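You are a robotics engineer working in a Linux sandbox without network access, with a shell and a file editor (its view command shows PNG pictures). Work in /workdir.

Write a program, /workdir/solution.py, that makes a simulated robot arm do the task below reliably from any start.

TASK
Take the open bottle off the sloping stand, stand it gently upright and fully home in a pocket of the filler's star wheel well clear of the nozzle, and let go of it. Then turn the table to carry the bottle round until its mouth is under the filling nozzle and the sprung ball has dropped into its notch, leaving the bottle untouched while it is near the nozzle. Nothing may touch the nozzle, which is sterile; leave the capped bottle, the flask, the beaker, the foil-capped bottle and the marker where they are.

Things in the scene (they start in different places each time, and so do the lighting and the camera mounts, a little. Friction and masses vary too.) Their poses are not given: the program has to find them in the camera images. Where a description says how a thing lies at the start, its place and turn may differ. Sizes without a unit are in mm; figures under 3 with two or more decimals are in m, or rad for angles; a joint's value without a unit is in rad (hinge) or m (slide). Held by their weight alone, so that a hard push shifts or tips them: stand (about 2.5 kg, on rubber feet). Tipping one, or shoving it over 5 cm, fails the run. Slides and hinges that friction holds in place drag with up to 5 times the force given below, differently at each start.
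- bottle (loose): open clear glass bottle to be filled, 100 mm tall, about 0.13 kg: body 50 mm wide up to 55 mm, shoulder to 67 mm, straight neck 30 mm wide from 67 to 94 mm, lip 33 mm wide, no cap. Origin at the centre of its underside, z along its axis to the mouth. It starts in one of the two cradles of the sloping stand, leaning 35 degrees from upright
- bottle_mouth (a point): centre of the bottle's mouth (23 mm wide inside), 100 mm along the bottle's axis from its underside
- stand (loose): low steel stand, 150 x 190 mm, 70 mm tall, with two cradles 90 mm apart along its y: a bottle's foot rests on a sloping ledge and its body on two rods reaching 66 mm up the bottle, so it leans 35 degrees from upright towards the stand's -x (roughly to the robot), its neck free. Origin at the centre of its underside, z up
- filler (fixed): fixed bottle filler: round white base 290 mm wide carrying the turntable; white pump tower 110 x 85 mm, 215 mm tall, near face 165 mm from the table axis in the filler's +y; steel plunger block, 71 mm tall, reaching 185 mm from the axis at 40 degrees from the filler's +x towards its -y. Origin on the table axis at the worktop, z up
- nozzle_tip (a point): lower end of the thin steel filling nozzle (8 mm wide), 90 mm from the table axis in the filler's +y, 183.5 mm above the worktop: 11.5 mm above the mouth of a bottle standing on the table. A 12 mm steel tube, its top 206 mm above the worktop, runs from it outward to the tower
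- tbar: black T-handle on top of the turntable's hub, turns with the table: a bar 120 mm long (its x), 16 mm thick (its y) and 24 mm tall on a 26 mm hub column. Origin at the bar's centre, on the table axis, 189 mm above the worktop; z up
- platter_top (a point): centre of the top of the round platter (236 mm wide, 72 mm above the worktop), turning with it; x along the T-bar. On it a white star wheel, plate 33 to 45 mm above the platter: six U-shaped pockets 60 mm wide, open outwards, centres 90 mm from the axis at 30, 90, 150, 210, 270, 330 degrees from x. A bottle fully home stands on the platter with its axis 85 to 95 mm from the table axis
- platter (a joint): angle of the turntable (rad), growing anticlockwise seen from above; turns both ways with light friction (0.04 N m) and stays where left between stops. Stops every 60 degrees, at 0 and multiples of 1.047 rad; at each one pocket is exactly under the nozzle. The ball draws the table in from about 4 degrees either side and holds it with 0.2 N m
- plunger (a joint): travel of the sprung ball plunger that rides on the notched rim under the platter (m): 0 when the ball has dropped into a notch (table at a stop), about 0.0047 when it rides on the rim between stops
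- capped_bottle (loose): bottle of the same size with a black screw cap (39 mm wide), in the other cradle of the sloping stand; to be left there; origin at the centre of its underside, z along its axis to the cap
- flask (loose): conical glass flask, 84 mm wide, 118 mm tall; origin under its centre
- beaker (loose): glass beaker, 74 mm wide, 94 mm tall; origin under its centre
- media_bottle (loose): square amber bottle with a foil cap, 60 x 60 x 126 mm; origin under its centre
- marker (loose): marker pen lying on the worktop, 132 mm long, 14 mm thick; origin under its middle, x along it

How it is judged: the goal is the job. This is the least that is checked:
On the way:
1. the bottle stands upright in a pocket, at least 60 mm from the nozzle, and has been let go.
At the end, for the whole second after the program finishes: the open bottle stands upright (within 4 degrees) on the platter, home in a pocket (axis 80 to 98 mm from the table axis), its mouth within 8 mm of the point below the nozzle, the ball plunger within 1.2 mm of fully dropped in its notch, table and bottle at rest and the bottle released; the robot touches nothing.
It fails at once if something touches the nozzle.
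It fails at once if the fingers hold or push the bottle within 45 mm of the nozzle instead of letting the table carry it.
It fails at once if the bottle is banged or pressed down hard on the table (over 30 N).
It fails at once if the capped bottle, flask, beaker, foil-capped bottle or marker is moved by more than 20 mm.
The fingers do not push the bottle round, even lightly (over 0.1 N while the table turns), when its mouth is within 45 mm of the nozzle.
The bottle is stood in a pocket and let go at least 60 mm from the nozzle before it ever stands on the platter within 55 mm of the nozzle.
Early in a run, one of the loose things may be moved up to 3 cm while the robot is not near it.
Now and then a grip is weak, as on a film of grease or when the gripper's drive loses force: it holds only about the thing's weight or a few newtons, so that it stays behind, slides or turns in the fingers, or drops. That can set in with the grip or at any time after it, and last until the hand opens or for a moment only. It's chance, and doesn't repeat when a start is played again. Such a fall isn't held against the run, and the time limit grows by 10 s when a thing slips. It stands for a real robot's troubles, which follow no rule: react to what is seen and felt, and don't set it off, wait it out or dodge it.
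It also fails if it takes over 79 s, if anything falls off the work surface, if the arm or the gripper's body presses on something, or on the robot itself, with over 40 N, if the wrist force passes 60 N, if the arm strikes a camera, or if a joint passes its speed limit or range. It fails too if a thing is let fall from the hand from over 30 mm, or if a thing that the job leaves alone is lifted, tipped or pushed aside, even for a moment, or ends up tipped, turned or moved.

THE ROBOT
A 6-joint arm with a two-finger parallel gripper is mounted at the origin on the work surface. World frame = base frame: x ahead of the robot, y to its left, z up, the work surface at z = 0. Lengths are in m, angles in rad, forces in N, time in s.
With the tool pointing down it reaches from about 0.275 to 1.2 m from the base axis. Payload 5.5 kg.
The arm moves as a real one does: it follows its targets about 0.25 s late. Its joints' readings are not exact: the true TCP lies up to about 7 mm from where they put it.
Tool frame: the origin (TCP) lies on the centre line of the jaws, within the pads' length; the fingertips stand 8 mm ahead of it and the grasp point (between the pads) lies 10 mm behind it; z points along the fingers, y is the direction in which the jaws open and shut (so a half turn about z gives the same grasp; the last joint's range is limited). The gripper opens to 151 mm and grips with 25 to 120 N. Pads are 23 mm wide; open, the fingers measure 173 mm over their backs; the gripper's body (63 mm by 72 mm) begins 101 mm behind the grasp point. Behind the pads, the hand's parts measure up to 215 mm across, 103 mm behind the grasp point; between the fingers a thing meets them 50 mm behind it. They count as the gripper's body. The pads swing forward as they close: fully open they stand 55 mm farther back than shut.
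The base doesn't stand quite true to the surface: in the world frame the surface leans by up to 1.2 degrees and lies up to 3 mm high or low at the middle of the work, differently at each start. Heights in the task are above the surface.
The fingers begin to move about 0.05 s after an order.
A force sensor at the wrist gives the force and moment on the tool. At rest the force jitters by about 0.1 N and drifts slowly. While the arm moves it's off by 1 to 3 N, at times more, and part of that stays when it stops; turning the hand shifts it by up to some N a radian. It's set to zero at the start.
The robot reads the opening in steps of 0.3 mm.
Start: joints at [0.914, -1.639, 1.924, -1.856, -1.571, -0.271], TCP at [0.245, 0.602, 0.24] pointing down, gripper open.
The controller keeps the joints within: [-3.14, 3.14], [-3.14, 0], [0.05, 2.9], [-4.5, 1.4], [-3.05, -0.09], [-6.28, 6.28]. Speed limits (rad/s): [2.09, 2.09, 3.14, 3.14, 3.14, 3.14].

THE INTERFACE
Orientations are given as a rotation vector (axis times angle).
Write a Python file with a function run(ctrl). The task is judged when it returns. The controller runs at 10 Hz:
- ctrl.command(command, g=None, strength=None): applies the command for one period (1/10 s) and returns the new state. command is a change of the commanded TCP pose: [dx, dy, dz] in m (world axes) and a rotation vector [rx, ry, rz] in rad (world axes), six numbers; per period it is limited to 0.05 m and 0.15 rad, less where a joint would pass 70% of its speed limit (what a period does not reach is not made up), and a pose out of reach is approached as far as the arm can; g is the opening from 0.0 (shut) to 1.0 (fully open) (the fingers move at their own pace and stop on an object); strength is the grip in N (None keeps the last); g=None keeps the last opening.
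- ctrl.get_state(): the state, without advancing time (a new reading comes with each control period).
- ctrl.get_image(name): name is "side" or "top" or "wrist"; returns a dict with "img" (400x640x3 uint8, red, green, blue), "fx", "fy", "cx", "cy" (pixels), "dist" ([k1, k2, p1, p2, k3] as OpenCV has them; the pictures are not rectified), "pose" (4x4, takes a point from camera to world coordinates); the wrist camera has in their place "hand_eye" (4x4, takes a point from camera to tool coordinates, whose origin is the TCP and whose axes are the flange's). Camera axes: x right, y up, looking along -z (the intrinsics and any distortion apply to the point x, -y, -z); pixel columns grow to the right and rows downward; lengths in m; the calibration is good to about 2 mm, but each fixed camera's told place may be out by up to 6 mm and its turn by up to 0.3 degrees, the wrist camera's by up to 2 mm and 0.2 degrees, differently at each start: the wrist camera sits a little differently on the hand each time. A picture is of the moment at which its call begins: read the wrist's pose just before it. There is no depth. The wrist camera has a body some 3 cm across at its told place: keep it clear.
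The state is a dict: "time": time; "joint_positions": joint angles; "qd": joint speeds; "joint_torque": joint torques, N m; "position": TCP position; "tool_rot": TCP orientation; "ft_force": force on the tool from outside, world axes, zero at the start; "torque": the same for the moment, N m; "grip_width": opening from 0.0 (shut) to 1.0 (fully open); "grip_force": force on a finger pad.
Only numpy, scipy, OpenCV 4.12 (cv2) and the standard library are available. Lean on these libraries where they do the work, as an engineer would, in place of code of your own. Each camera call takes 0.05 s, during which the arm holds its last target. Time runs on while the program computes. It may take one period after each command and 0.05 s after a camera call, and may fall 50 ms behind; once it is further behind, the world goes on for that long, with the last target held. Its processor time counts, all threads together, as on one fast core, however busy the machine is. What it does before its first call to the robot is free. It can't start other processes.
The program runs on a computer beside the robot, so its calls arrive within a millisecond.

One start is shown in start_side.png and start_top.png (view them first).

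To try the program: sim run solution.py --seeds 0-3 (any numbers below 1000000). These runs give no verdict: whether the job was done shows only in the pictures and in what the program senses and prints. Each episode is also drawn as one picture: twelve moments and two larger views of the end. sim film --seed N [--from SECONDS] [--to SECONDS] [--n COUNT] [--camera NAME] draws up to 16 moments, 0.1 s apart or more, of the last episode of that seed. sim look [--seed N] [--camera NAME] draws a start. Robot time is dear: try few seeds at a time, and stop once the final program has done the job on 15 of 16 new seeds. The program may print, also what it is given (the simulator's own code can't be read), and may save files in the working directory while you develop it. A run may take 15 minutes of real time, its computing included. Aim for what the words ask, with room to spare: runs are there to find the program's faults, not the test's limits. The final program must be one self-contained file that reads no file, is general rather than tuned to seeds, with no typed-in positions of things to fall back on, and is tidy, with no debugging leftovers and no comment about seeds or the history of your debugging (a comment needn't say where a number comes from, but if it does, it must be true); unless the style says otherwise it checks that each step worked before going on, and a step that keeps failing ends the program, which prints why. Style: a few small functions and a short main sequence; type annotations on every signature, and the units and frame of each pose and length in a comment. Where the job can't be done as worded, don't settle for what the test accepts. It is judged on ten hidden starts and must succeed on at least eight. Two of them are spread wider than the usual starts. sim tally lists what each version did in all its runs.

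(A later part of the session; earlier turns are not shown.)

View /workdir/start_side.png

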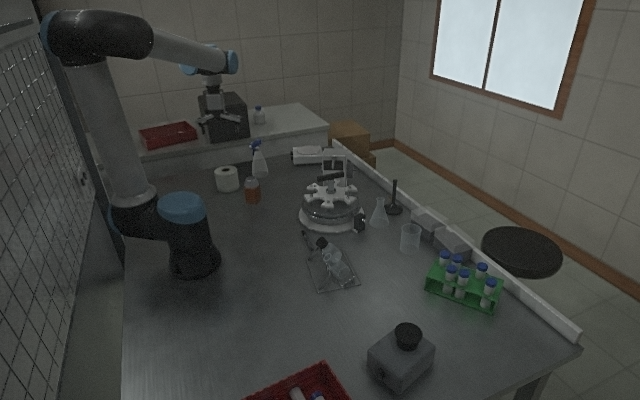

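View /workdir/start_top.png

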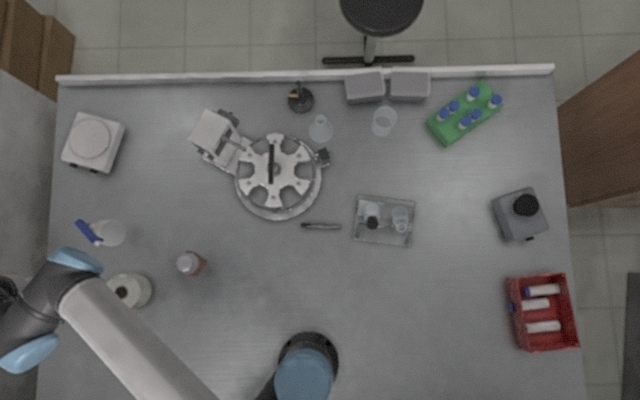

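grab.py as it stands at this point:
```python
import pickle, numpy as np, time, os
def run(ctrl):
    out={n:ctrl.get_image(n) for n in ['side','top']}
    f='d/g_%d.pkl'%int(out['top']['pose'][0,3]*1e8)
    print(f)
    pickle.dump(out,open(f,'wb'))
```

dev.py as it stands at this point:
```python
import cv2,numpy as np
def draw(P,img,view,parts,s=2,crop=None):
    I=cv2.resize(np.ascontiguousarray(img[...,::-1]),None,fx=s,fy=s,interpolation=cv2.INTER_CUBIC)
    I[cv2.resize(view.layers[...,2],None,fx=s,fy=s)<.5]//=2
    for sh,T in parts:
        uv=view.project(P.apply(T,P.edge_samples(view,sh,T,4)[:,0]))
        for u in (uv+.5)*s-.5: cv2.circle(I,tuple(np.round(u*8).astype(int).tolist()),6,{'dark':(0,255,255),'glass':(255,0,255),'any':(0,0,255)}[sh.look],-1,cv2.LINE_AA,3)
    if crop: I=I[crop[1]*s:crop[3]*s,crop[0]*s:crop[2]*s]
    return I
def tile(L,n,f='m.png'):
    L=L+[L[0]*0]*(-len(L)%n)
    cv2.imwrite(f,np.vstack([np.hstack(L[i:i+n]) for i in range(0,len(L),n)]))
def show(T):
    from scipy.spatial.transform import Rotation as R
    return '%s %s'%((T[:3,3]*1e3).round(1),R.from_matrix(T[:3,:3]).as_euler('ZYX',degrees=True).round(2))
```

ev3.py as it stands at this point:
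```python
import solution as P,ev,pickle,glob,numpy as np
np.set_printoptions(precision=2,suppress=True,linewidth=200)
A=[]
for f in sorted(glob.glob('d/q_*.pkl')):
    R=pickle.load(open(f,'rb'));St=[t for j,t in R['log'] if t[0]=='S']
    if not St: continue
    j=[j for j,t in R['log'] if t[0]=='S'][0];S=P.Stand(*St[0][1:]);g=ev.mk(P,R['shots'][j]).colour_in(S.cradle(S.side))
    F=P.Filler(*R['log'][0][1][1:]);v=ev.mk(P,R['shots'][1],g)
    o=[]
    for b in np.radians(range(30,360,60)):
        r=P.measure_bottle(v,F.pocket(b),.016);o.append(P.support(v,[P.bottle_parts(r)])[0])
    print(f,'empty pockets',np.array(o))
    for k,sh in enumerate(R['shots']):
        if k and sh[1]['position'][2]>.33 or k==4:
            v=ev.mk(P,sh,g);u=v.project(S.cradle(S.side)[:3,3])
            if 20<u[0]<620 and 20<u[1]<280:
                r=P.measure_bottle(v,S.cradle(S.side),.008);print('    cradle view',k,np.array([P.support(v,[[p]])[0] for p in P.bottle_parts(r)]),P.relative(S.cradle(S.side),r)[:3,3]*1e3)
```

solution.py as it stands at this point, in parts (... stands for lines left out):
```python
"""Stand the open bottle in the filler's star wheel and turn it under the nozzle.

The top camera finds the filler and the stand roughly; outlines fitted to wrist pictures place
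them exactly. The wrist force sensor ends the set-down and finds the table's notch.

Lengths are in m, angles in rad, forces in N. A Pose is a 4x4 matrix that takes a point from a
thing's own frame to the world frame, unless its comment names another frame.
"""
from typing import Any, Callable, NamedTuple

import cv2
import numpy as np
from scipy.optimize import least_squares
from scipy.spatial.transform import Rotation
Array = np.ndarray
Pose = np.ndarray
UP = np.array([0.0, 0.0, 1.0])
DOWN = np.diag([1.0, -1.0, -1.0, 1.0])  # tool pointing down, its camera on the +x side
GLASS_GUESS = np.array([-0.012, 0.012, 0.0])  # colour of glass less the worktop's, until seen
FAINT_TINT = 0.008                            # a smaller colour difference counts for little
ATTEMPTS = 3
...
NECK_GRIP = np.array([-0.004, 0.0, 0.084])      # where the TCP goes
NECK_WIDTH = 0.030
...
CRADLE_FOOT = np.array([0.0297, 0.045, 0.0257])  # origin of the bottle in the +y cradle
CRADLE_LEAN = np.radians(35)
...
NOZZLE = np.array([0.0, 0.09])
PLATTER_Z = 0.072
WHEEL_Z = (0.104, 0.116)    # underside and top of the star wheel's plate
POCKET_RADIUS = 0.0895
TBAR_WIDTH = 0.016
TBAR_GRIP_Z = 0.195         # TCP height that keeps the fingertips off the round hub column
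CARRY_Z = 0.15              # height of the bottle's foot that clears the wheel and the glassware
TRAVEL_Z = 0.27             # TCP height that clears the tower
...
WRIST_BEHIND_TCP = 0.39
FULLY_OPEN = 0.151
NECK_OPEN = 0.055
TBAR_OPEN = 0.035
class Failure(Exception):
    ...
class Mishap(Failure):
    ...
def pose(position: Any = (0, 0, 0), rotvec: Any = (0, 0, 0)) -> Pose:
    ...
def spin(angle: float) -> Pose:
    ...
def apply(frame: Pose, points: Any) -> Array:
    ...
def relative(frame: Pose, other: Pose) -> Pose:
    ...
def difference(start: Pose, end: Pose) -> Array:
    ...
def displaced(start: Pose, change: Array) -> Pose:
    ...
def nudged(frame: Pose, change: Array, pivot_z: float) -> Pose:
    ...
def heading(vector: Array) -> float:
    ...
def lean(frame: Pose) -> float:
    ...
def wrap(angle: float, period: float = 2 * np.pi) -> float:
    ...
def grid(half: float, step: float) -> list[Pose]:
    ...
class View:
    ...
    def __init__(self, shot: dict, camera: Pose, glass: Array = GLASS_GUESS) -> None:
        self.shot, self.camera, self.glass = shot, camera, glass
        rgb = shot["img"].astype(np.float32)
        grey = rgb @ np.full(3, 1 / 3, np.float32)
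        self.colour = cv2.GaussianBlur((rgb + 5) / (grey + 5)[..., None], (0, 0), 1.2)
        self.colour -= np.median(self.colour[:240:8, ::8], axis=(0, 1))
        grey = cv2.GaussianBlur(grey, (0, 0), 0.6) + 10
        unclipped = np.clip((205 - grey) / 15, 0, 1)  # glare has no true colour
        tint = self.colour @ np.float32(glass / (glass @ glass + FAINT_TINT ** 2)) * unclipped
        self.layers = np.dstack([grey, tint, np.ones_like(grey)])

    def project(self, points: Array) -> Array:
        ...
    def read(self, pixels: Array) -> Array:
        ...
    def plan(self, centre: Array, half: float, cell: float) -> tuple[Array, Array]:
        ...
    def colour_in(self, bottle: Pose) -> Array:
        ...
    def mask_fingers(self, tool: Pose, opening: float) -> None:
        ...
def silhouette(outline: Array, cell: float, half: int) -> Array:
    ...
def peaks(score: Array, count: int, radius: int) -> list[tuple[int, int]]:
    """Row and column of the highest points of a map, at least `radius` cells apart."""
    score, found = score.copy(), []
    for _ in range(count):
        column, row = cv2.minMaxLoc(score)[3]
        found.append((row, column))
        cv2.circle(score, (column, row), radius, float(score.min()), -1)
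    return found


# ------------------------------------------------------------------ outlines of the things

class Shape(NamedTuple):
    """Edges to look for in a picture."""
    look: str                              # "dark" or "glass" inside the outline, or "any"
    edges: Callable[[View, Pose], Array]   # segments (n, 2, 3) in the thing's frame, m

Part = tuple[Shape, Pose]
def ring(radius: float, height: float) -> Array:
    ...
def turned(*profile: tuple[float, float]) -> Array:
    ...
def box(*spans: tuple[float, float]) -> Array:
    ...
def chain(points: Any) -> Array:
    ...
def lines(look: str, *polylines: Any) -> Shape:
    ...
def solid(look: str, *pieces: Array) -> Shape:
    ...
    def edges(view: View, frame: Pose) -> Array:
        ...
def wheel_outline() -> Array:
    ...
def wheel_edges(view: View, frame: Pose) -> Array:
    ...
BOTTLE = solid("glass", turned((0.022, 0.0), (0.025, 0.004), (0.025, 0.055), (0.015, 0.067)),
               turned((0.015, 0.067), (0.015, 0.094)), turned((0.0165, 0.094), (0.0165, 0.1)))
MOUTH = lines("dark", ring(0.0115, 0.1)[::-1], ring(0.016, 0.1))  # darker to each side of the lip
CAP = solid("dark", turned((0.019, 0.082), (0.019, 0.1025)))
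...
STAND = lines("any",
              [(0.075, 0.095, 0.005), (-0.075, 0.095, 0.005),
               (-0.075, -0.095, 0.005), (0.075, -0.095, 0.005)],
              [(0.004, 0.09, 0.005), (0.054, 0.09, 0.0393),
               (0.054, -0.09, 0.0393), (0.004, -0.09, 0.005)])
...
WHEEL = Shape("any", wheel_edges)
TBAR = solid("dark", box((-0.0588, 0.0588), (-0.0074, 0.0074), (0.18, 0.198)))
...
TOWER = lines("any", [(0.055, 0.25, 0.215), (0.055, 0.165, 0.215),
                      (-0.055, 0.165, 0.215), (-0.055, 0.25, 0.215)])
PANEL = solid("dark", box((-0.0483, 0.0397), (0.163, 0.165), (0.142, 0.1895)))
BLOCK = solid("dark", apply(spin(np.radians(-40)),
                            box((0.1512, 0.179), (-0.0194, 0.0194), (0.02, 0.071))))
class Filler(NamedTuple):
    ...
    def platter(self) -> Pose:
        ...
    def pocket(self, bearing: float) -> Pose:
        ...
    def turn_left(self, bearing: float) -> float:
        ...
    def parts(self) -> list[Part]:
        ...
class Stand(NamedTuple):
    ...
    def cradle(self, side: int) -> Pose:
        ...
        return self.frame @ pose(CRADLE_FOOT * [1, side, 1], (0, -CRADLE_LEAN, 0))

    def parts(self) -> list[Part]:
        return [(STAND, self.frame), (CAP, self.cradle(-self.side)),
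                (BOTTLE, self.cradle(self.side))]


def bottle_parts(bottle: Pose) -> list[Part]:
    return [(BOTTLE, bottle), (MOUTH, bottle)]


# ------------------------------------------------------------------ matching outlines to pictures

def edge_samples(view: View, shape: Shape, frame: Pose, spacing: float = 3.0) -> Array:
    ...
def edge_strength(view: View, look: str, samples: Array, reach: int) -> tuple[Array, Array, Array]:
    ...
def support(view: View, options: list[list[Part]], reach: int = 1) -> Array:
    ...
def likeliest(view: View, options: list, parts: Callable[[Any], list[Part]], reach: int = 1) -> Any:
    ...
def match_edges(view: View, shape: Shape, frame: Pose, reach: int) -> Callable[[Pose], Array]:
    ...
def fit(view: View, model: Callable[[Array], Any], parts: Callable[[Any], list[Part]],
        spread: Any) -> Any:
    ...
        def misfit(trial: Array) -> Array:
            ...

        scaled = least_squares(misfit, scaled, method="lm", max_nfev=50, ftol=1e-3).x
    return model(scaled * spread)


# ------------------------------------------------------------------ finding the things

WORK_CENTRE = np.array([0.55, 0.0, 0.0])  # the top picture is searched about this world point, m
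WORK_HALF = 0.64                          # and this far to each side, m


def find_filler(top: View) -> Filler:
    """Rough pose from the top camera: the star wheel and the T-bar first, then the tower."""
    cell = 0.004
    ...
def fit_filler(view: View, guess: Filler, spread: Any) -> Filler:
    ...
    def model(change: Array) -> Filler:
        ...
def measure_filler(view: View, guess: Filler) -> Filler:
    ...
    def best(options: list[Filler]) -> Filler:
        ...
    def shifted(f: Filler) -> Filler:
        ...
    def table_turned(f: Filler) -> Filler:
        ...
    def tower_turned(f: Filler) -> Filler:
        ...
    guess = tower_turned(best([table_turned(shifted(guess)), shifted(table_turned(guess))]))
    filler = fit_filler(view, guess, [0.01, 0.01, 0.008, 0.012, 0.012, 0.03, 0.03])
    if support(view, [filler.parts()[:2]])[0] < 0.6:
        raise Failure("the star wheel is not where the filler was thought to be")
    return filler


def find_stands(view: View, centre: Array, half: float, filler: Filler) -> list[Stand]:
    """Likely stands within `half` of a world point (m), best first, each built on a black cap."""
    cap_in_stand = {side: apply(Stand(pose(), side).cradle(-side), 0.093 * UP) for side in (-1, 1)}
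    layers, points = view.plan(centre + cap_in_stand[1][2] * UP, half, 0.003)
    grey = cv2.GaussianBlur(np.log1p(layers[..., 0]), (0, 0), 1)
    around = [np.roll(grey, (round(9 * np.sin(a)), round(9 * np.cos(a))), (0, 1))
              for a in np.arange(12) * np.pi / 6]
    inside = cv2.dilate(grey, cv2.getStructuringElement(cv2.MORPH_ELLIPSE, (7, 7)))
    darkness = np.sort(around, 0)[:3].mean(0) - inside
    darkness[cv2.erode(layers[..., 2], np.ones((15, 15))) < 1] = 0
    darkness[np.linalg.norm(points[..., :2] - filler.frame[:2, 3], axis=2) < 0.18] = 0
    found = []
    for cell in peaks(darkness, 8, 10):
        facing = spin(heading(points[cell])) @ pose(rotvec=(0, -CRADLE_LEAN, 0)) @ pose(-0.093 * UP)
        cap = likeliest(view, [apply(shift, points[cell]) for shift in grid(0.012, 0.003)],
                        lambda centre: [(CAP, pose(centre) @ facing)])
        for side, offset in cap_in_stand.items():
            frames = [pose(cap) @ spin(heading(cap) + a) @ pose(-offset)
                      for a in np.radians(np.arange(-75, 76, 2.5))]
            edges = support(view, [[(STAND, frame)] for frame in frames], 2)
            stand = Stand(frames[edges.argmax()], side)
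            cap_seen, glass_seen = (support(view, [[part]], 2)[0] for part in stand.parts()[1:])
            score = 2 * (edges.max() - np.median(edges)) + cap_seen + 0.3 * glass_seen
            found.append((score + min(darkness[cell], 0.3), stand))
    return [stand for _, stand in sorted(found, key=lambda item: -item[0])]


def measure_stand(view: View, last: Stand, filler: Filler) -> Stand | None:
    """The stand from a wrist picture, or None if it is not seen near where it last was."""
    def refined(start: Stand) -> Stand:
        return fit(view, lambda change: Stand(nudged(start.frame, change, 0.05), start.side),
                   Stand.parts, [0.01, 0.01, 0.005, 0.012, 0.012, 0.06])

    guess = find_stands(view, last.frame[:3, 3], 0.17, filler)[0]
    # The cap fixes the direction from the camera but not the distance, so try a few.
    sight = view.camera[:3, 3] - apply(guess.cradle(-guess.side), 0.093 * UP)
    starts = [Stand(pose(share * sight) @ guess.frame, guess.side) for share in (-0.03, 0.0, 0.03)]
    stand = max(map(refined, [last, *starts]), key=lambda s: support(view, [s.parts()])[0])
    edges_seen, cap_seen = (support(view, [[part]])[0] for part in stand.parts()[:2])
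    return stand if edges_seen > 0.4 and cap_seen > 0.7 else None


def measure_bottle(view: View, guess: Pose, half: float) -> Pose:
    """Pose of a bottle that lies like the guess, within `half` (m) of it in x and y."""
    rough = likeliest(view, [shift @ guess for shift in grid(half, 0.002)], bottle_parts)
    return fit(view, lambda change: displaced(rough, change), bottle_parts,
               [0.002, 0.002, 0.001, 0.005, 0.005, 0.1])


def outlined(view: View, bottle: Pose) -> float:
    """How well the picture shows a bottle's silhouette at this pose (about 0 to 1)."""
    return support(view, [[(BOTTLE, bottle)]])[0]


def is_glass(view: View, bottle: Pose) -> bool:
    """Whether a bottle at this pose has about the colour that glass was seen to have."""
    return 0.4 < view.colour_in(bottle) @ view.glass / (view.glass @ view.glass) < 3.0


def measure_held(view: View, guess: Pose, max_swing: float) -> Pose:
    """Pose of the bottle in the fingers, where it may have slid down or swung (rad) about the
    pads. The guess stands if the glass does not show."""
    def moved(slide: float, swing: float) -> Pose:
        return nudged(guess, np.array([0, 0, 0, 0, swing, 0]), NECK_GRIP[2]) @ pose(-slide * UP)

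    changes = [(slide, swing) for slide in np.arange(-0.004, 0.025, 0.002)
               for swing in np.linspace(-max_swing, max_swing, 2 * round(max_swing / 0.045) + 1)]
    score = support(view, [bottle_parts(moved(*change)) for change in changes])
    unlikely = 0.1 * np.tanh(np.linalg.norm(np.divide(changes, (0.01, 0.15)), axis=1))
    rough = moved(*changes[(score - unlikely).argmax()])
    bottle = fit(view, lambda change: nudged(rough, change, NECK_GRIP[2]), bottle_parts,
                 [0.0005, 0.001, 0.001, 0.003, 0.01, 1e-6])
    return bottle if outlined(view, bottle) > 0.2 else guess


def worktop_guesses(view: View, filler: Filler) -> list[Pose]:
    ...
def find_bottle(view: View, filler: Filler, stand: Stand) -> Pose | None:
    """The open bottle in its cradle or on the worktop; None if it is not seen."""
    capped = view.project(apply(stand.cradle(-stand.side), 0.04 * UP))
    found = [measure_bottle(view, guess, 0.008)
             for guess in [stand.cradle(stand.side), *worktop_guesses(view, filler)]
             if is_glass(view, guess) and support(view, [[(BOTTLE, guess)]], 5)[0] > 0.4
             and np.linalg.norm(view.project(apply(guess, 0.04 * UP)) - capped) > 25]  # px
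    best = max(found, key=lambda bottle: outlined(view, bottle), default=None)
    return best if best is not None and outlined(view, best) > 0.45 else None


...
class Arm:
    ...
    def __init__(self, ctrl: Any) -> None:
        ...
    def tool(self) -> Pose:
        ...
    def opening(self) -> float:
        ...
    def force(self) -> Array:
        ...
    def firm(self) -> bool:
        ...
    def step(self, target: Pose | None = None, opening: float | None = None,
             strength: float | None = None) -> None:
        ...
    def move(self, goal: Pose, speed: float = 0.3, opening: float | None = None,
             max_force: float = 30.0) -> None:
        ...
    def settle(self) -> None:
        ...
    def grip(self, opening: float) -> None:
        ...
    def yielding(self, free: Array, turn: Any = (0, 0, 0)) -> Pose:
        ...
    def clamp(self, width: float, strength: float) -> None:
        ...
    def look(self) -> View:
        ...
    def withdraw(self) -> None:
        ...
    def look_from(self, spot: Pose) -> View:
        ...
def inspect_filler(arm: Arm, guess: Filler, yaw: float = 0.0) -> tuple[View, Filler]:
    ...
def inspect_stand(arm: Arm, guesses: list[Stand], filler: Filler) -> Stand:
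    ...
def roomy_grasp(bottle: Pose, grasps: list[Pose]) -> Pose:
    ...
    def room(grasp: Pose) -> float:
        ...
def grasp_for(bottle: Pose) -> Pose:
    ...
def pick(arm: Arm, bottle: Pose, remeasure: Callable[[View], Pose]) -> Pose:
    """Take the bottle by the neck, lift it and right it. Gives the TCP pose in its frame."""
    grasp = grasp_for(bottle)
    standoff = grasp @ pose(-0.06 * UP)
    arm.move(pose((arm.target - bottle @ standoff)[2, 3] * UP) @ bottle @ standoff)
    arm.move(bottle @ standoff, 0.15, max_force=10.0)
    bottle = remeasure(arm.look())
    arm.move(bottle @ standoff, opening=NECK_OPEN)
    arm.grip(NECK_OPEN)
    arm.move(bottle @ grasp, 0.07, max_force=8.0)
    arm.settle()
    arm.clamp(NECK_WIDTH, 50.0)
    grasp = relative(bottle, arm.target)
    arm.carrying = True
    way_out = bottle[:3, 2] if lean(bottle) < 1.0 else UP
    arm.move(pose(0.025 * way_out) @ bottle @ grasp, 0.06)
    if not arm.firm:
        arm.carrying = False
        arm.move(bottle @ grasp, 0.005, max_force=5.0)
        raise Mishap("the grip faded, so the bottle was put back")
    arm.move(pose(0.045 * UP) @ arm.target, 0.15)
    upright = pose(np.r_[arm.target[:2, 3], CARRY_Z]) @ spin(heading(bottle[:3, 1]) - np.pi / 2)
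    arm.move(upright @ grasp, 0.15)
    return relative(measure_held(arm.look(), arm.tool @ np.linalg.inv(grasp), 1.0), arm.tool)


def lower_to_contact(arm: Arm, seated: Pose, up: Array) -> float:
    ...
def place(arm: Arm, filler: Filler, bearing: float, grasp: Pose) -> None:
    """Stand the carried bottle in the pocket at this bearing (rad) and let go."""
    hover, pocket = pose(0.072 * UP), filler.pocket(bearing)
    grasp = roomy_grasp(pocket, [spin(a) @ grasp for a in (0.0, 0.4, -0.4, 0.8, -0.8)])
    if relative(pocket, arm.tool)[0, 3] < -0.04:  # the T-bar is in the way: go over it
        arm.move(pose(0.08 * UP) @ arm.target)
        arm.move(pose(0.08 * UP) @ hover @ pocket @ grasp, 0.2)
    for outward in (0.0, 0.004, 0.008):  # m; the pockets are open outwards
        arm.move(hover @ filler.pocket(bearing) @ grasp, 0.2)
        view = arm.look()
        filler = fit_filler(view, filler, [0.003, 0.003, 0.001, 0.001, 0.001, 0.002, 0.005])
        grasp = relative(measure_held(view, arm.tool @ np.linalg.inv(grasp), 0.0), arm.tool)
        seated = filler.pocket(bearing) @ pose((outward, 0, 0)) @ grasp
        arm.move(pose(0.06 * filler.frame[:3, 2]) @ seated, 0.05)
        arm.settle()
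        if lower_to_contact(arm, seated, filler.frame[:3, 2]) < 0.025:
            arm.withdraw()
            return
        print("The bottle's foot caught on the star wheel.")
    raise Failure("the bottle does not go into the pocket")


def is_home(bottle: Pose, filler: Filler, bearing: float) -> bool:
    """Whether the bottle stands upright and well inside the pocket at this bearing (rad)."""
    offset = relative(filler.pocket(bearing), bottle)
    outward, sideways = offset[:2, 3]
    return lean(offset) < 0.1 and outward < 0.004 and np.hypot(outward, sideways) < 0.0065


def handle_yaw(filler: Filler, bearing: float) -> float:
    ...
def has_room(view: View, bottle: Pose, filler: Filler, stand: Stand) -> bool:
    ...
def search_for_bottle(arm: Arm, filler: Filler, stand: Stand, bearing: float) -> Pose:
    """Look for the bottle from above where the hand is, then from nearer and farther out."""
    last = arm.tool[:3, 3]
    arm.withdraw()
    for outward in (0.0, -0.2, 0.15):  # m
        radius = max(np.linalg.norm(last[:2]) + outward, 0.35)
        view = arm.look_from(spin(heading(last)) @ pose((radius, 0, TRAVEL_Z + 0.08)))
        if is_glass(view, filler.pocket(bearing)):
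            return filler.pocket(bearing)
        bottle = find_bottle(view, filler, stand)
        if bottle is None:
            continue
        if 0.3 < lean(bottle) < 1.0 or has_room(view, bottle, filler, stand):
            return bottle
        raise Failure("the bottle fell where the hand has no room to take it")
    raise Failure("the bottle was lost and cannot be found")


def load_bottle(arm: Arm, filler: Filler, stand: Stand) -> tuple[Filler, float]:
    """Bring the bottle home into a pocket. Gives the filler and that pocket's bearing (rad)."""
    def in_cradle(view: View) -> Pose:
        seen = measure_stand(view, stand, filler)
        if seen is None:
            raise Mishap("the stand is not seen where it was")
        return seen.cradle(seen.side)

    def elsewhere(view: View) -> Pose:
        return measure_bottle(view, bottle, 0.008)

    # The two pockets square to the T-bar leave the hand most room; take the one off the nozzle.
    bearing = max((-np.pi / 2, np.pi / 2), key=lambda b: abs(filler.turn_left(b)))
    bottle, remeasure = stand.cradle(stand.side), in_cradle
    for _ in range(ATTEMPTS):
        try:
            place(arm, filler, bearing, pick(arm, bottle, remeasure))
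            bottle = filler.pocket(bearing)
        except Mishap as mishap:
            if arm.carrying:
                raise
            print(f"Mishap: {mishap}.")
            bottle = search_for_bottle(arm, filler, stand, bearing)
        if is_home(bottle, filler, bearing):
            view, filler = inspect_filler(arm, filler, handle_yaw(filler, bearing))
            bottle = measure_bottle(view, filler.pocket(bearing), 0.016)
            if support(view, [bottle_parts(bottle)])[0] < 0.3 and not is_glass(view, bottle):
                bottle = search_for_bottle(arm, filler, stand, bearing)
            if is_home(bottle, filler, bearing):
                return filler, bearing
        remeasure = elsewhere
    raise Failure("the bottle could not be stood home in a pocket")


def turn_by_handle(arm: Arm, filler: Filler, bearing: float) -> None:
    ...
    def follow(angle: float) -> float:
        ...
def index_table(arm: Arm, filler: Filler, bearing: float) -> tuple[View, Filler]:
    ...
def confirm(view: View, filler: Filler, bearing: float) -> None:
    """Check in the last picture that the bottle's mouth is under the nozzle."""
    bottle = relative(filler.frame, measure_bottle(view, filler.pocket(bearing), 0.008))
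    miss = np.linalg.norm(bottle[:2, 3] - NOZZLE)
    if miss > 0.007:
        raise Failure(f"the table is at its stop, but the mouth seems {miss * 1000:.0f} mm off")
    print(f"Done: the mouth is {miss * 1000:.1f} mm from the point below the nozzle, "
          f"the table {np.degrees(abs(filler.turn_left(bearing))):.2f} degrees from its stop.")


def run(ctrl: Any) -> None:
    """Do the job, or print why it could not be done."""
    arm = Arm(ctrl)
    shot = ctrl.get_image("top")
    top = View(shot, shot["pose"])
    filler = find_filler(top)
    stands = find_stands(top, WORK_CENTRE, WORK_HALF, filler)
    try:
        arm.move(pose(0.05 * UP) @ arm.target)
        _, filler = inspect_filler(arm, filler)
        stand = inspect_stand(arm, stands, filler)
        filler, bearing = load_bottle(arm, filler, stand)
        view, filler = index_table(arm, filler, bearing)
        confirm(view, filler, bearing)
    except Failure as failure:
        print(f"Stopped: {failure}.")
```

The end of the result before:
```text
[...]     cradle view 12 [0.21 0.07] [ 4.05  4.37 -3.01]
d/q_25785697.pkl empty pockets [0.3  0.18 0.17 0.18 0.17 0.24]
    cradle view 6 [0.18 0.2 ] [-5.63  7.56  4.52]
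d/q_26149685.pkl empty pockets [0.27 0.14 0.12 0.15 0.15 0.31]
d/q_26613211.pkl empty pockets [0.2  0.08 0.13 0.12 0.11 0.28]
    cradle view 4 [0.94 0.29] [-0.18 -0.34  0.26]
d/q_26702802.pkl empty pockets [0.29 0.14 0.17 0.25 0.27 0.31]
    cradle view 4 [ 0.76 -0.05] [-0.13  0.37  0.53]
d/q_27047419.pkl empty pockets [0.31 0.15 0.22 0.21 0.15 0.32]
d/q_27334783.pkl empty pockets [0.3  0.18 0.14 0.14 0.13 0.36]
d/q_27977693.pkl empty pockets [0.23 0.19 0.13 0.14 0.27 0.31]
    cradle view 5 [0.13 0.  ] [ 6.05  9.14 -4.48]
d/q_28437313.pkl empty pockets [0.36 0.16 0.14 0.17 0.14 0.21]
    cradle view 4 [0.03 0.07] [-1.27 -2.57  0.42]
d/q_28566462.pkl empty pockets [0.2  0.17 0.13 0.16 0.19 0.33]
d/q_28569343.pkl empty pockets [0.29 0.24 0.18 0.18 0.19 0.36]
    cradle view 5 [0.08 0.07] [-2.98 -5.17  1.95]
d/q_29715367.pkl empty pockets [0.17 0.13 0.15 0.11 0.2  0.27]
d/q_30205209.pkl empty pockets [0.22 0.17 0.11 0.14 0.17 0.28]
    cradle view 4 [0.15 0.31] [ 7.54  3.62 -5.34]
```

```bash
cd /workdir; sim run grab.py --seeds 309 | grep d/g; sim run grab.py --seeds 106 | grep d/g; cat > ev4.py <<'E'
import solution as P,pickle,glob,numpy as np,cv2
from dev import *
L=[]
for f in sorted(glob.glob('d/g_*.pkl')):
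    R=pickle.load(open(f,'rb'));V={n:P.View(c,c['pose']) for n,c in R.items()};F=P.find_filler(V['top'])
    T=P.find_stands(V['top'],P.WORK_CENTRE,P.WORK_HALF,F);S=P.find_stands(V['side'],P.WORK_CENTRE,P.WORK_HALF,F)
    cap=lambda s:P.apply(s.cradle(-s.side),[0,0,.093])
    print(f,show(T[0].frame),[int(1e3*np.linalg.norm(cap(s)-cap(T[0]))) for s in S[:8]],show(S[0].frame))
    u=V['side'].project(np.array([.53,-.27,0.05])).astype(int)
    L.append(draw(P,R['side']['img'],V['side'],S[0].parts(),s=3,crop=(u[0]-55,u[1]-45,u[0]+55,u[1]+45)))
tile(L,6)
E
python3 ev4.py
```

View /workdir/m.png

```text
    d/g_27453690.pkl
    d/g_26702802.pkl
d/g_24123280.pkl [ 466.  -347.2    0. ] [-14.21   0.     0.  ] [2, 1045, 1045, 1046, 1046, 2, 367, 204] [ 464.7 -348.8    0. ] [-16.91   0.     0.  ]
d/g_25785697.pkl [ 617.  -206.3    0. ] [4.53 0.   0.  ] [4, 910, 910, 767, 767, 4, 663, 249] [ 619.7 -203.2    0. ] [4.88 0.   0.  ]
d/g_26149685.pkl [ 500.9 -396.     0. ] [-17.62   0.     0.  ] [8, 658, 865, 8, 245, 357, 223, 223] [ 509.  -401.6    0. ] [-15.25   0.     0.  ]
d/g_26613211.pkl [ 473.2 -396.8    0. ] [-28.63   0.     0.  ] [6, 390, 6, 313, 773, 210, 210, 957] [ 475.  -402.8    0. ] [-26.6   0.    0. ]
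d/g_26702802.pkl [ 505.2 -300.8    0. ] [-26.38   0.     0.  ] [9, 939, 939, 422, 606, 954, 954, 9] [ 499.1 -309.8    0. ] [-29.84   0.     0.  ]
d/g_27006841.pkl [ 470.7 -284.2    0. ] [4.01 0.   0.  ] [456, 345, 888, 345, 622, 328, 328, 27] [ 694.5 -597.9    0. ] [-6.36  0.    0.  ]
d/g_27047419.pkl [ 529.1 -368.3    0. ] [-14.36   0.     0.  ] [9, 991, 991, 9, 244, 312, 264, 312] [ 537.6 -364.8    0. ] [-13.65   0.     0.  ]
d/g_27334783.pkl [ 579.4 -282.3    0. ] [13.42  0.    0.  ] [914, 12, 790, 914, 657, 160, 790, 12] [193.8 641.    0. ] [8.38 0.   0.  ]
d/g_27453690.pkl [ 899.7 -223.9    0. ] [17.91  0.    0.  ] [318, 1111, 318, 357, 423, 384, 384, 423] [ 571.6 -309.8    0. ] [-29.32   0.     0.  ]
d/g_27977693.pkl [ 480.9 -270.4    0. ] [-19.9   0.    0. ] [9, 798, 798, 9, 144, 284, 284, 457] [ 483.3 -279.4    0. ] [-20.64   0.     0.  ]
d/g_28437313.pkl [ 528.9 -272.6    0. ] [-9.65  0.    0.  ] [4, 930, 930, 4, 360, 231, 231, 345] [ 526.1 -275.8    0. ] [-10.05   0.     0.  ]
d/g_28566462.pkl [ 505.2 -222.8    0. ] [-26.34   0.     0.  ] [829, 6, 829, 6, 492, 478, 633, 587] [293.9 656.    0. ] [107.41   0.     0.  ]
d/g_28569343.pkl [ 638.3 -192.2    0. ] [11.38  0.    0.  ] [923, 412, 315, 923, 436, 309, 412, 135] [235.4 628.    0. ] [-2.28  0.    0.  ]
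d/g_29319720.pkl [ 608.4 -276.2    0. ] [11.32  0.    0.  ] [18, 1006, 317, 208, 1006, 208, 18, 382] [ 606.6 -294.6    0. ] [9.87 0.   0.  ]
d/g_29345362.pkl [ 517.  -405.4    0. ] [-37.19   0.     0.  ] [18, 1013, 185, 1013, 185, 18, 287, 287] [ 522.4 -422.1    0. ] [-35.51   0.     0.  ]
d/g_30205209.pkl [ 533.1 -200.4    0. ] [-3.2  0.   0. ] [8, 880, 880, 141, 362, 281, 362, 8] [ 539.3 -206.5    0. ] [-3.48  0.    0.  ]
d/g_30379052.pkl [ 464.8 -327.5    0. ] [-21.11   0.     0.  ] [13, 806, 13, 883, 343, 372, 883, 274] [ 451.8 -333.6    0. ] [-22.34   0.     0.  ]
d/g_31054757.pkl [ 549.9 -444.5    0. ] [-5.51  0.    0.  ] [14, 1096, 1169, 1169, 921, 1137, 1137, 176] [ 539.9 -455.9    0. ] [-4.21  0.    0.  ]
```

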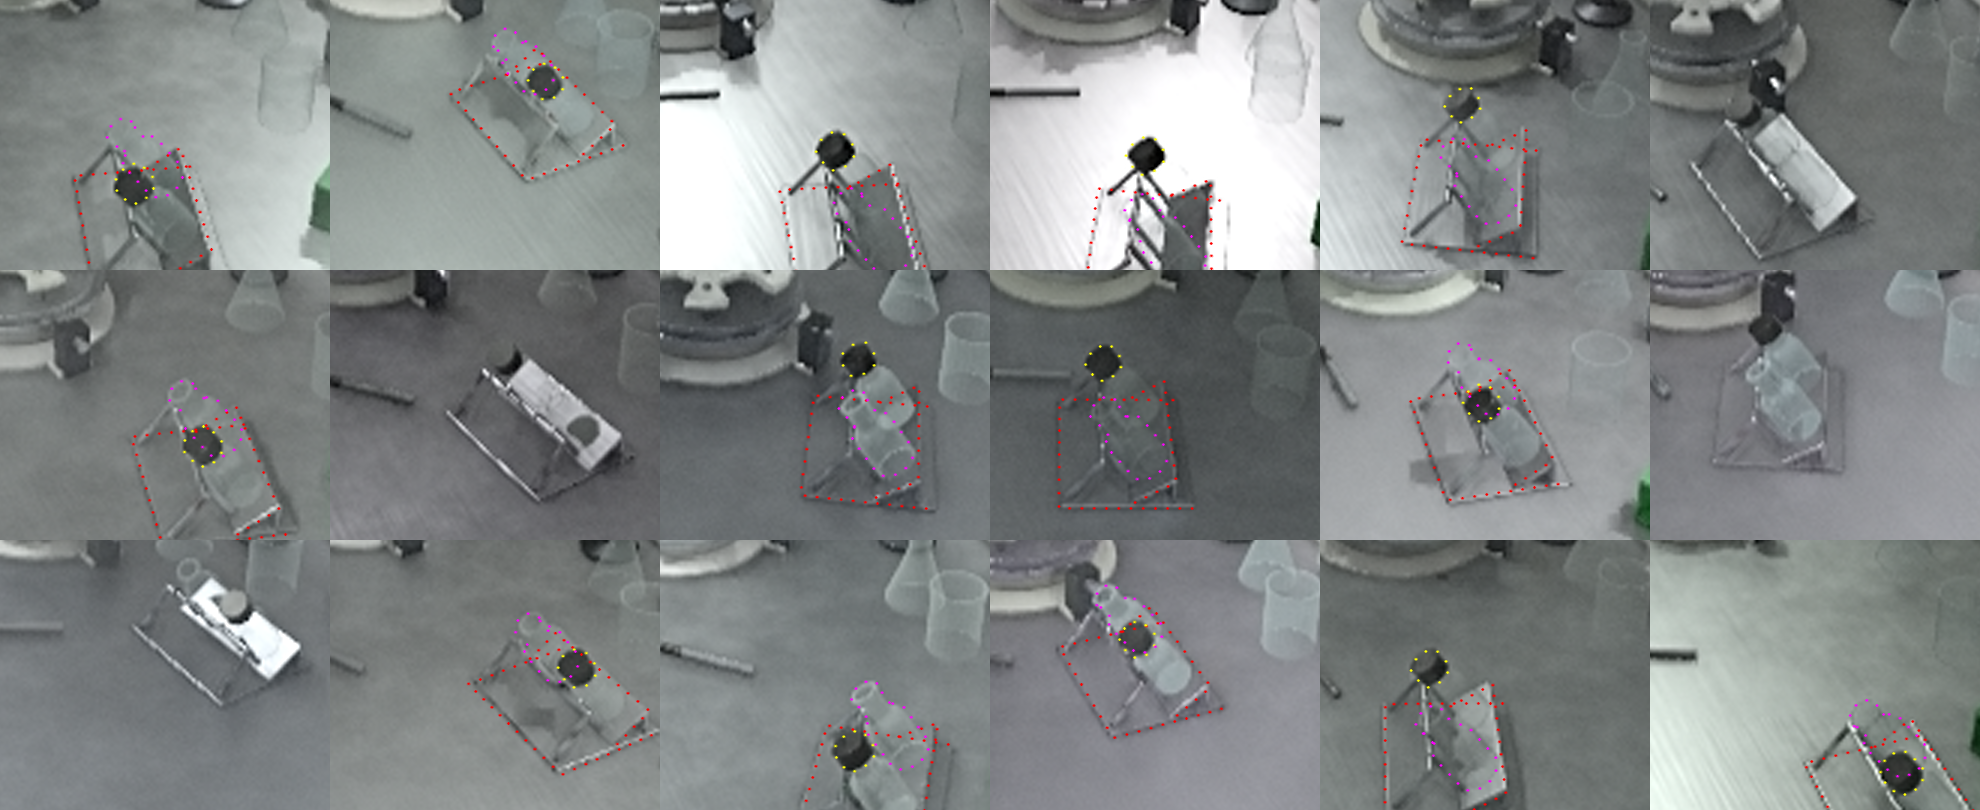

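```bash
cd /workdir; python3 - <<'E'
s=open('solution.py').read()
def rep(a,b):
    global s
    assert s.count(a)==1,a
    s=s.replace(a,b)
rep('''The top camera finds the filler and the stand roughly; outlines fitted to wrist pictures place
them exactly.''','''The fixed cameras find the filler and the stand roughly; outlines fitted to wrist pictures place
them exactly.''')
rep('''# the top picture is searched about this world point, m''','''# the bench is searched about this world point, m''')
rep('''def find_stands(view: View, centre: Array, half: float, filler: Filler) -> list[Stand]:
    """Likely stands within `half` of a world point (m), best first, each built on a black cap."""
''','''def stands_on_caps(view: View, centre: Array, half: float, filler: Filler) -> list[Scored]:
    """Likely stands within `half` of a world point (m), each built on a black cap."""
''')
rep('''    return [stand for _, stand in sorted(found, key=lambda item: -item[0])]
''','''    return found


def find_stands(top: View, side: View, filler: Filler) -> list[Stand]:
    """Likely stands, best first. Glare may hide the cap from either camera, so both are asked."""
    found = [(score + 2 * support(other, [stand.parts()[:2]], 3)[0], stand)
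             for view, other in ((top, side), (side, top))
             for score, stand in stands_on_caps(view, WORK_CENTRE, WORK_HALF, filler)]
    return [stand for _, stand in sorted(found, key=lambda item: -item[0])]
''')
rep('''    guess = find_stands(view, last.frame[:3, 3], 0.17, filler)[0]
''','''    _, guess = max(stands_on_caps(view, last.frame[:3, 3], 0.17, filler), key=lambda item: item[0])
''')
rep('''def bottle_parts(bottle''','''Scored = tuple[float, Stand]  # the higher, the likelier


def bottle_parts(bottle''')
rep('''def measure_bottle(view: View, guess: Pose, half: float) -> Pose:
    """Pose of a bottle that lies like the guess, within `half` (m) of it in x and y."""
    rough = likeliest(view, [shift @ guess for shift in grid(half, 0.002)], bottle_parts)
    return fit(view, lambda change: displaced(rough, change), bottle_parts,
               [0.002, 0.002, 0.001, 0.005, 0.005, 0.1])
''','''def fit_bottle(view: View, guesses: list[Pose]) -> Pose:
    """The likeliest of some poses of the bottle, refined."""
    rough = likeliest(view, guesses, bottle_parts)
    return fit(view, lambda change: displaced(rough, change), bottle_parts,
               [0.002, 0.002, 0.001, 0.005, 0.005, 0.1])


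def measure_bottle(view: View, guess: Pose) -> Pose:
    """Pose of a bottle that lies about like the guess."""
    return fit_bottle(view, [shift @ guess for shift in grid(0.008, 0.002)])


def measure_seated(view: View, pocket: Pose) -> Pose | None:
    """Pose of the bottle between a pocket's walls, or None if none is seen there."""
    bottle = fit_bottle(view, [pocket @ pose((outward, sideways, 0))
                               for outward in np.arange(-0.004, 0.017, 0.002)
                               for sideways in np.arange(-0.004, 0.005, 0.002)])
    seen = support(view, [bottle_parts(bottle)])[0] > 0.3 or is_glass(view, bottle)
    return bottle if seen else None
''')
rep('''    """Whether a bottle at this pose has about the colour that glass was seen to have."""
    return 0.4 < view.colour_in(bottle) @ view.glass / (view.glass @ view.glass) < 3.0
''','''    """Whether a bottle at this pose has about the tint of glass."""
    return 0.35 < view.colour_in(bottle) @ view.to_tint < 3.0
''')
rep('''        self.shot, self.camera, self.glass = shot, camera, glass
''','''        self.shot, self.camera = shot, camera
        self.to_tint = np.float32(glass / (glass @ glass + FAINT_TINT ** 2))
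''')
rep('''        tint = self.colour @ np.float32(glass / (glass @ glass + FAINT_TINT ** 2)) * unclipped
''','''        tint = self.colour @ self.to_tint * unclipped
''')
rep('''def measure_held(view: View, guess: Pose, max_swing: float) -> Pose:
    """Pose of the bottle in the fingers, where it may have slid down or swung (rad) about the
    pads. The guess stands if the glass does not show."""
''','''def measure_held(view: View, guess: Pose, former_lean: float = 0.0) -> Pose:
    """Pose of the bottle in the fingers, where it may have slid down, or swung upright while it
    still leaned (rad). The guess stands if the glass does not show."""
''')
rep('''               for swing in np.linspace(-max_swing, max_swing, 2 * round(max_swing / 0.045) + 1)]
''','''               for swing in np.arange(-0.045, former_lean + 0.05, 0.045)]
''')
rep('''    found = [measure_bottle(view, guess, 0.008)
             for guess in [stand.cradle(stand.side), *worktop_guesses(view, filler)]
''','''    cradled = measure_bottle(view, stand.cradle(stand.side))
    if outlined(view, cradled) > 0.33:
        return cradled
    found = [measure_bottle(view, guess) for guess in worktop_guesses(view, filler)
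''')
rep('''    return relative(measure_held(arm.look(), arm.tool @ np.linalg.inv(grasp), 1.0), arm.tool)
''','''    view = arm.look()
    return relative(measure_held(view, arm.tool @ np.linalg.inv(grasp), lean(bottle)), arm.tool)
''')
rep('''arm.tool @ np.linalg.inv(grasp), 0.0), arm.tool)''','''arm.tool @ np.linalg.inv(grasp)), arm.tool)''')
rep('''outward < 0.004 and np.hypot(outward, sideways) < 0.0065''','''outward < 0.0055 and np.hypot(outward, sideways) < 0.007''')
rep('''        if is_glass(view, filler.pocket(bearing)):
            return filler.pocket(bearing)
        bottle = find_bottle(view, filler, stand)
        if bottle is None:
            continue
        if 0.3 < lean(bottle) < 1.0 or has_room(view, bottle, filler, stand):
            return bottle
        raise Failure("the bottle fell where the hand has no room to take it")
''','''        bottle = find_bottle(view, filler, stand)
        if bottle is None:
            bottle = measure_seated(view, filler.pocket(bearing))
        elif not (0.3 < lean(bottle) < 1.0 or has_room(view, bottle, filler, stand)):
            raise Failure("the bottle fell where the hand has no room to take it")
        if bottle is not None:
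            return bottle
''')
rep('''    def in_cradle(view: View) -> Pose:
        seen = measure_stand(view, stand, filler)
        if seen is None:
            raise Mishap("the stand is not seen where it was")
        return seen.cradle(seen.side)
''','''    def in_cradle(view: View) -> Pose:
        nonlocal stand
        seen = measure_stand(view, stand, filler)
        if seen is None:
            raise Mishap("the stand is not seen where it was")
        stand = seen
        return stand.cradle(stand.side)
''')
rep('''        return measure_bottle(view, bottle, 0.008)
''','''        return measure_bottle(view, bottle)
''')
rep('''            bottle = measure_bottle(view, filler.pocket(bearing), 0.016)
            if support(view, [bottle_parts(bottle)])[0] < 0.3 and not is_glass(view, bottle):
                bottle = search_for_bottle(arm, filler, stand, bearing)
            if is_home(bottle, filler, bearing):
''','''            bottle = measure_seated(view, filler.pocket(bearing))
            if bottle is None:
                bottle = search_for_bottle(arm, filler, stand, bearing)
            elif is_home(bottle, filler, bearing):
''')
rep('''    bottle = relative(filler.frame, measure_bottle(view, filler.pocket(bearing), 0.008))
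    miss = np.linalg.norm(bottle[:2, 3] - NOZZLE)
''','''    bottle = measure_seated(view, filler.pocket(bearing))
    if bottle is None:
        raise Failure("the table is at its stop, but the bottle is not seen under the nozzle")
    miss = np.linalg.norm(relative(filler.frame, bottle)[:2, 3] - NOZZLE)
''')
rep('''    shot = ctrl.get_image("top")
    top = View(shot, shot["pose"])
    filler = find_filler(top)
    stands = find_stands(top, WORK_CENTRE, WORK_HALF, filler)
''','''    top, side = (View(shot, shot["pose"]) for shot in map(ctrl.get_image, ("top", "side")))
    filler = find_filler(top)
    stands = find_stands(top, side, filler)
''')
open('solution.py','w').write(s)
E
cat > ev4.py <<'E'
import solution as P,pickle,glob,numpy as np,cv2,time
from dev import *
for f in sorted(glob.glob('d/g_*.pkl')):
    R=pickle.load(open(f,'rb'));V={n:P.View(c,c['pose']) for n,c in R.items()};F=P.find_filler(V['top'])
    t=time.process_time();S=P.find_stands(V['top'],V['side'],F);t=time.process_time()-t
    cap=lambda s:P.apply(s.cradle(-s.side),[0,0,.093])
    sc=sorted([(score + 2 * P.support(o, [st.parts()[:2]], 3)[0], np.linalg.norm(cap(st)-cap(S[0]))) for v,o in ((V['top'],V['side']),(V['side'],V['top'])) for score,st in P.stands_on_caps(v,P.WORK_CENTRE,P.WORK_HALF,F)],reverse=True)
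    print(f,show(S[0].frame),S[0].side,[int(1e3*d) for s,d in sc[:5]],'best %.2f false %.2f'%(sc[0][0],max(s for s,d in sc if d>.05)),'%.2fs'%t)
E
python3 ev4.py
cat > ev3.py <<'E'
import solution as P,ev,pickle,glob,numpy as np
from dev import show
np.set_printoptions(precision=2,suppress=True,linewidth=200)
def seat(v,p):
    b=P.fit_bottle(v,[p@P.pose((o,s,0)) for o in np.arange(-0.004, 0.017, 0.002) for s in np.arange(-0.004, 0.005, 0.002)])
    return b,P.support(v,[P.bottle_parts(b)])[0],v.colour_in(b)@v.to_tint
for f in sorted(glob.glob('d/q_*.pkl')):
    R=pickle.load(open(f,'rb'));St=[t for j,t in R['log'] if t[0]=='S']
    if not St: continue
    j=[j for j,t in R['log'] if t[0]=='S'][0];S=P.Stand(*St[0][1:]);g=ev.mk(P,R['shots'][j]).colour_in(S.cradle(S.side))
    F=P.Filler(*R['log'][0][1][1:]);print(f,'|g| %.1f'%(100*np.linalg.norm(g)))
    be=max((-np.pi / 2, np.pi / 2), key=lambda b: abs(F.turn_left(b)))
    for j,t in R['log']:
        if t[0]=='F' and R['shots'][j][1]['grip_width']>.9:
            v=ev.mk(P,R['shots'][j],g);G=P.Filler(*t[1:]);b,s,c=seat(v,G.pocket(be));e=seat(v,G.pocket(-be))
            print('   view',j,'sup %.2f tint %.2f'%(s,c),(P.relative(G.pocket(be),b)[:2,3]*1e3).round(1),'| opposite %.2f %.2f'%e[1:])
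    for k,sh in enumerate(R['shots']):
        if k and sh[1]['position'][2]>.33:
            v=ev.mk(P,sh,g);b=P.find_bottle(v,F,S)
            print('   search',k,None if b is None else (show(b),round(P.outlined(v,b),2)),'pocket %.2f %.2f'%seat(v,F.pocket(be))[1:])
E
python3 ev3.py
```

```text
d/g_24123280.pkl [ 466.  -347.2    0. ] [-14.21   0.     0.  ] 1 [0, 2, 881, 0, 881] best 4.49 false 3.15 0.48s
d/g_25785697.pkl [ 617.  -206.3    0. ] [4.53 0.   0.  ] 1 [0, 4, 258, 0, 4] best 4.44 false 3.02 0.47s
d/g_26149685.pkl [ 500.9 -396.     0. ] [-17.62   0.     0.  ] -1 [0, 8, 675, 675, 631] best 4.30 false 3.66 0.46s
d/g_26613211.pkl [ 473.2 -396.8    0. ] [-28.63   0.     0.  ] -1 [0, 6, 695, 6, 695] best 4.52 false 3.15 0.46s
d/g_26702802.pkl [ 499.1 -309.8    0. ] [-29.84   0.     0.  ] -1 [0, 9, 406, 9, 0] best 4.03 false 2.99 0.44s
d/g_27006841.pkl [ 470.7 -284.2    0. ] [4.01 0.   0.  ] -1 [0, 453, 453, 411, 0] best 3.67 false 3.16 0.45s
d/g_27047419.pkl [ 529.1 -368.3    0. ] [-14.36   0.     0.  ] 1 [0, 9, 991, 992, 9] best 4.31 false 3.11 0.47s
d/g_27334783.pkl [ 579.4 -282.3    0. ] [13.42  0.    0.  ] -1 [0, 625, 625, 602, 12] best 3.99 false 3.49 0.47s
d/g_27453690.pkl [ 571.6 -309.8    0. ] [-29.32   0.     0.  ] -1 [0, 0, 114, 406, 946] best 3.03 false 2.30 0.49s
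d/g_27977693.pkl [ 480.9 -270.4    0. ] [-19.9   0.    0. ] -1 [0, 9, 358, 9, 0] best 4.05 false 3.06 0.47s
d/g_28437313.pkl [ 528.9 -272.6    0. ] [-9.65  0.    0.  ] 1 [0, 4, 0, 4, 324] best 4.48 false 2.44 0.49s
d/g_28566462.pkl [ 505.2 -222.8    0. ] [-26.34   0.     0.  ] -1 [0, 6, 6, 0, 837] best 4.19 false 2.46 0.48s
d/g_28569343.pkl [ 638.3 -192.2    0. ] [11.38  0.    0.  ] 1 [0, 627, 627, 0, 923] best 3.77 false 3.49 0.50s
d/g_29319720.pkl [ 608.4 -276.2    0. ] [11.32  0.    0.  ] 1 [0, 18, 270, 294, 0] best 4.25 false 3.02 0.49s
d/g_29345362.pkl [ 517.  -405.4    0. ] [-37.19   0.     0.  ] 1 [0, 18, 297, 0, 18] best 3.69 false 2.52 0.61s
d/g_30205209.pkl [ 533.1 -200.4    0. ] [-3.2  0.   0. ] 1 [0, 8, 0, 880, 8] best 4.55 false 2.60 0.68s
d/g_30379052.pkl [ 464.8 -327.5    0. ] [-21.11   0.     0.  ] -1 [0, 13, 0, 13, 465] best 4.19 false 2.63 0.72s
d/g_31054757.pkl [ 549.9 -444.5    0. ] [-5.51  0.    0.  ] 1 [0, 14, 969, 0, 969] best 4.20 false 3.10 0.73s
d/q_24123280.pkl |g| 3.3
   view 1 sup 0.12 tint 0.02 [-6.3  4.4] | opposite 0.16 0.02
   view 6 sup 0.72 tint 0.79 [-0.1  0.9] | opposite 0.17 0.02
   view 7 sup 0.59 tint 0.70 [-0.3  1.1] | opposite 0.14 0.01
d/q_25585908.pkl |g| 0.2
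   view 1 sup 0.07 tint -0.01 [ 8.7 -0.2] | opposite 0.03 -0.00
   view 6 sup 0.57 tint 0.03 [5.5 0.6] | opposite 0.07 0.02
   view 10 sup 0.10 tint -0.01 [13.8 -0.1] | opposite 0.05 0.02
   search 12 ('[583.2  45.8   5.9] [-58.17  -0.13   0.08]', np.float64(0.58)) pocket 0.22 0.00
d/q_25785697.pkl |g| 3.4
   view 1 sup 0.15 tint 0.09 [16.2  0.7] | opposite 0.18 0.09
   view 7 sup 0.52 tint 0.44 [ 4.9 -2. ] | opposite 0.21 -0.02
   view 8 sup 0.51 tint 0.88 [ 4.1 -3.3] | opposite 0.19 0.08
   search 6 ('[ 655.8 -223.9    8.9] [-78.35  -0.09  -0.13]', np.float64(0.58)) pocket 0.65 0.52
d/q_26149685.pkl |g| 2.7
   view 1 sup 0.12 tint 0.04 [11.8  1.3] | opposite 0.12 0.00
   view 6 sup 0.73 tint 0.94 [1.2 1.4] | opposite 0.15 -0.01
   view 7 sup 0.47 tint 0.64 [0.1 1.4] | opposite 0.09 0.00
d/q_26613211.pkl |g| 4.4
   view 1 sup 0.07 tint -0.01 [ 3.9 -0.2] | opposite 0.09 -0.02
   view 8 sup 0.77 tint 0.90 [-0.2  1.2] | opposite 0.12 -0.01
   view 9 sup 0.61 tint 0.89 [-0.2  1.5] | opposite 0.09 -0.01
d/q_26702802.pkl |g| 2.0
   view 1 sup 0.25 tint -0.01 [0.3 1.8] | opposite 0.14 0.00
   search 4 ('[ 511.7 -355.2   27.7] [-29.46 -36.43   1.06]', np.float64(0.76)) pocket 0.10 0.01
d/q_27047419.pkl |g| 1.4
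   view 1 sup 0.20 tint 0.07 [10.6  1.2] | opposite 0.15 0.04
   view 6 sup 0.68 tint 0.66 [1.1 0.8] | opposite 0.14 0.06
   view 7 sup 0.83 tint 0.69 [1.3 0.6] | opposite 0.21 0.02
   view 8 sup 0.65 tint 0.87 [2.1 1.8] | opposite 0.27 0.06
   view 9 sup 0.60 tint 0.86 [2.2 1.6] | opposite 0.26 0.09
d/q_27334783.pkl |g| 2.3
   view 1 sup 0.13 tint -0.06 [14.6 -0.3] | opposite 0.20 1.01
   view 6 sup 0.68 tint 0.82 [-0.7  0.3] | opposite 0.18 -0.06
   view 7 sup 0.25 tint 0.38 [-0.4  0.6] | opposite 0.18 -0.10
d/q_27977693.pkl |g| 1.3
   view 1 sup 0.15 tint -0.08 [0.9 3.9] | opposite 0.19 -0.05
   search 5 ('[ 654.4 -210.5   30.1] [-146.36  -89.95   -9.31]', np.float64(0.85)) pocket 0.16 -0.03
d/q_28437313.pkl |g| 2.8
   view 1 sup 0.12 tint -0.02 [-1.4 -4.2] | opposite 0.16 -0.01
   view 6 sup 0.58 tint 0.34 [8.1 0.3] | opposite 0.14 -0.04
   view 10 sup 0.56 tint 0.35 [2.1 1.1] | opposite 0.11 -0.04
   view 11 sup 0.51 tint 0.77 [1.8 0.6] | opposite 0.18 -0.03
d/q_28566462.pkl |g| 3.9
   view 1 sup 0.18 tint 0.04 [-0.9 -1.8] | opposite 0.17 0.00
   view 6 sup 0.75 tint 1.17 [0.2 1.5] | opposite 0.14 -0.01
   view 7 sup 0.63 tint 1.01 [0.5 0.8] | opposite 0.12 0.01
d/q_28569343.pkl |g| 1.5
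   view 1 sup 0.13 tint 0.03 [ 2.2 -3.2] | opposite 0.26 0.02
   view 9 sup 0.54 tint 0.86 [-4.3  0.1] | opposite 0.20 0.02
   view 10 sup 0.46 tint 0.75 [-3.9  0.3] | opposite 0.14 0.02
   search 5 ('[ 486.  -102.3   29. ] [-123.93  -89.98  172.26]', np.float64(0.88)) pocket 0.04 -0.01
d/q_29715367.pkl |g| 0.4
   view 1 sup 0.20 tint -0.03 [-1.1 -2.4] | opposite 0.12 -0.03
   view 6 sup 0.53 tint 0.19 [0.2 0.7] | opposite 0.27 -0.00
   view 7 sup 0.32 tint 0.23 [1.1 0.9] | opposite 0.16 -0.04
d/q_30205209.pkl |g| 3.7
   view 1 sup 0.16 tint 0.01 [-4.7 -2.4] | opposite 0.17 0.00
   view 6 sup 0.73 tint 0.89 [0.9 1.6] | opposite 0.16 -0.01
   view 7 sup 0.63 tint 1.01 [0.8 0.6] | opposite 0.18 -0.01
```

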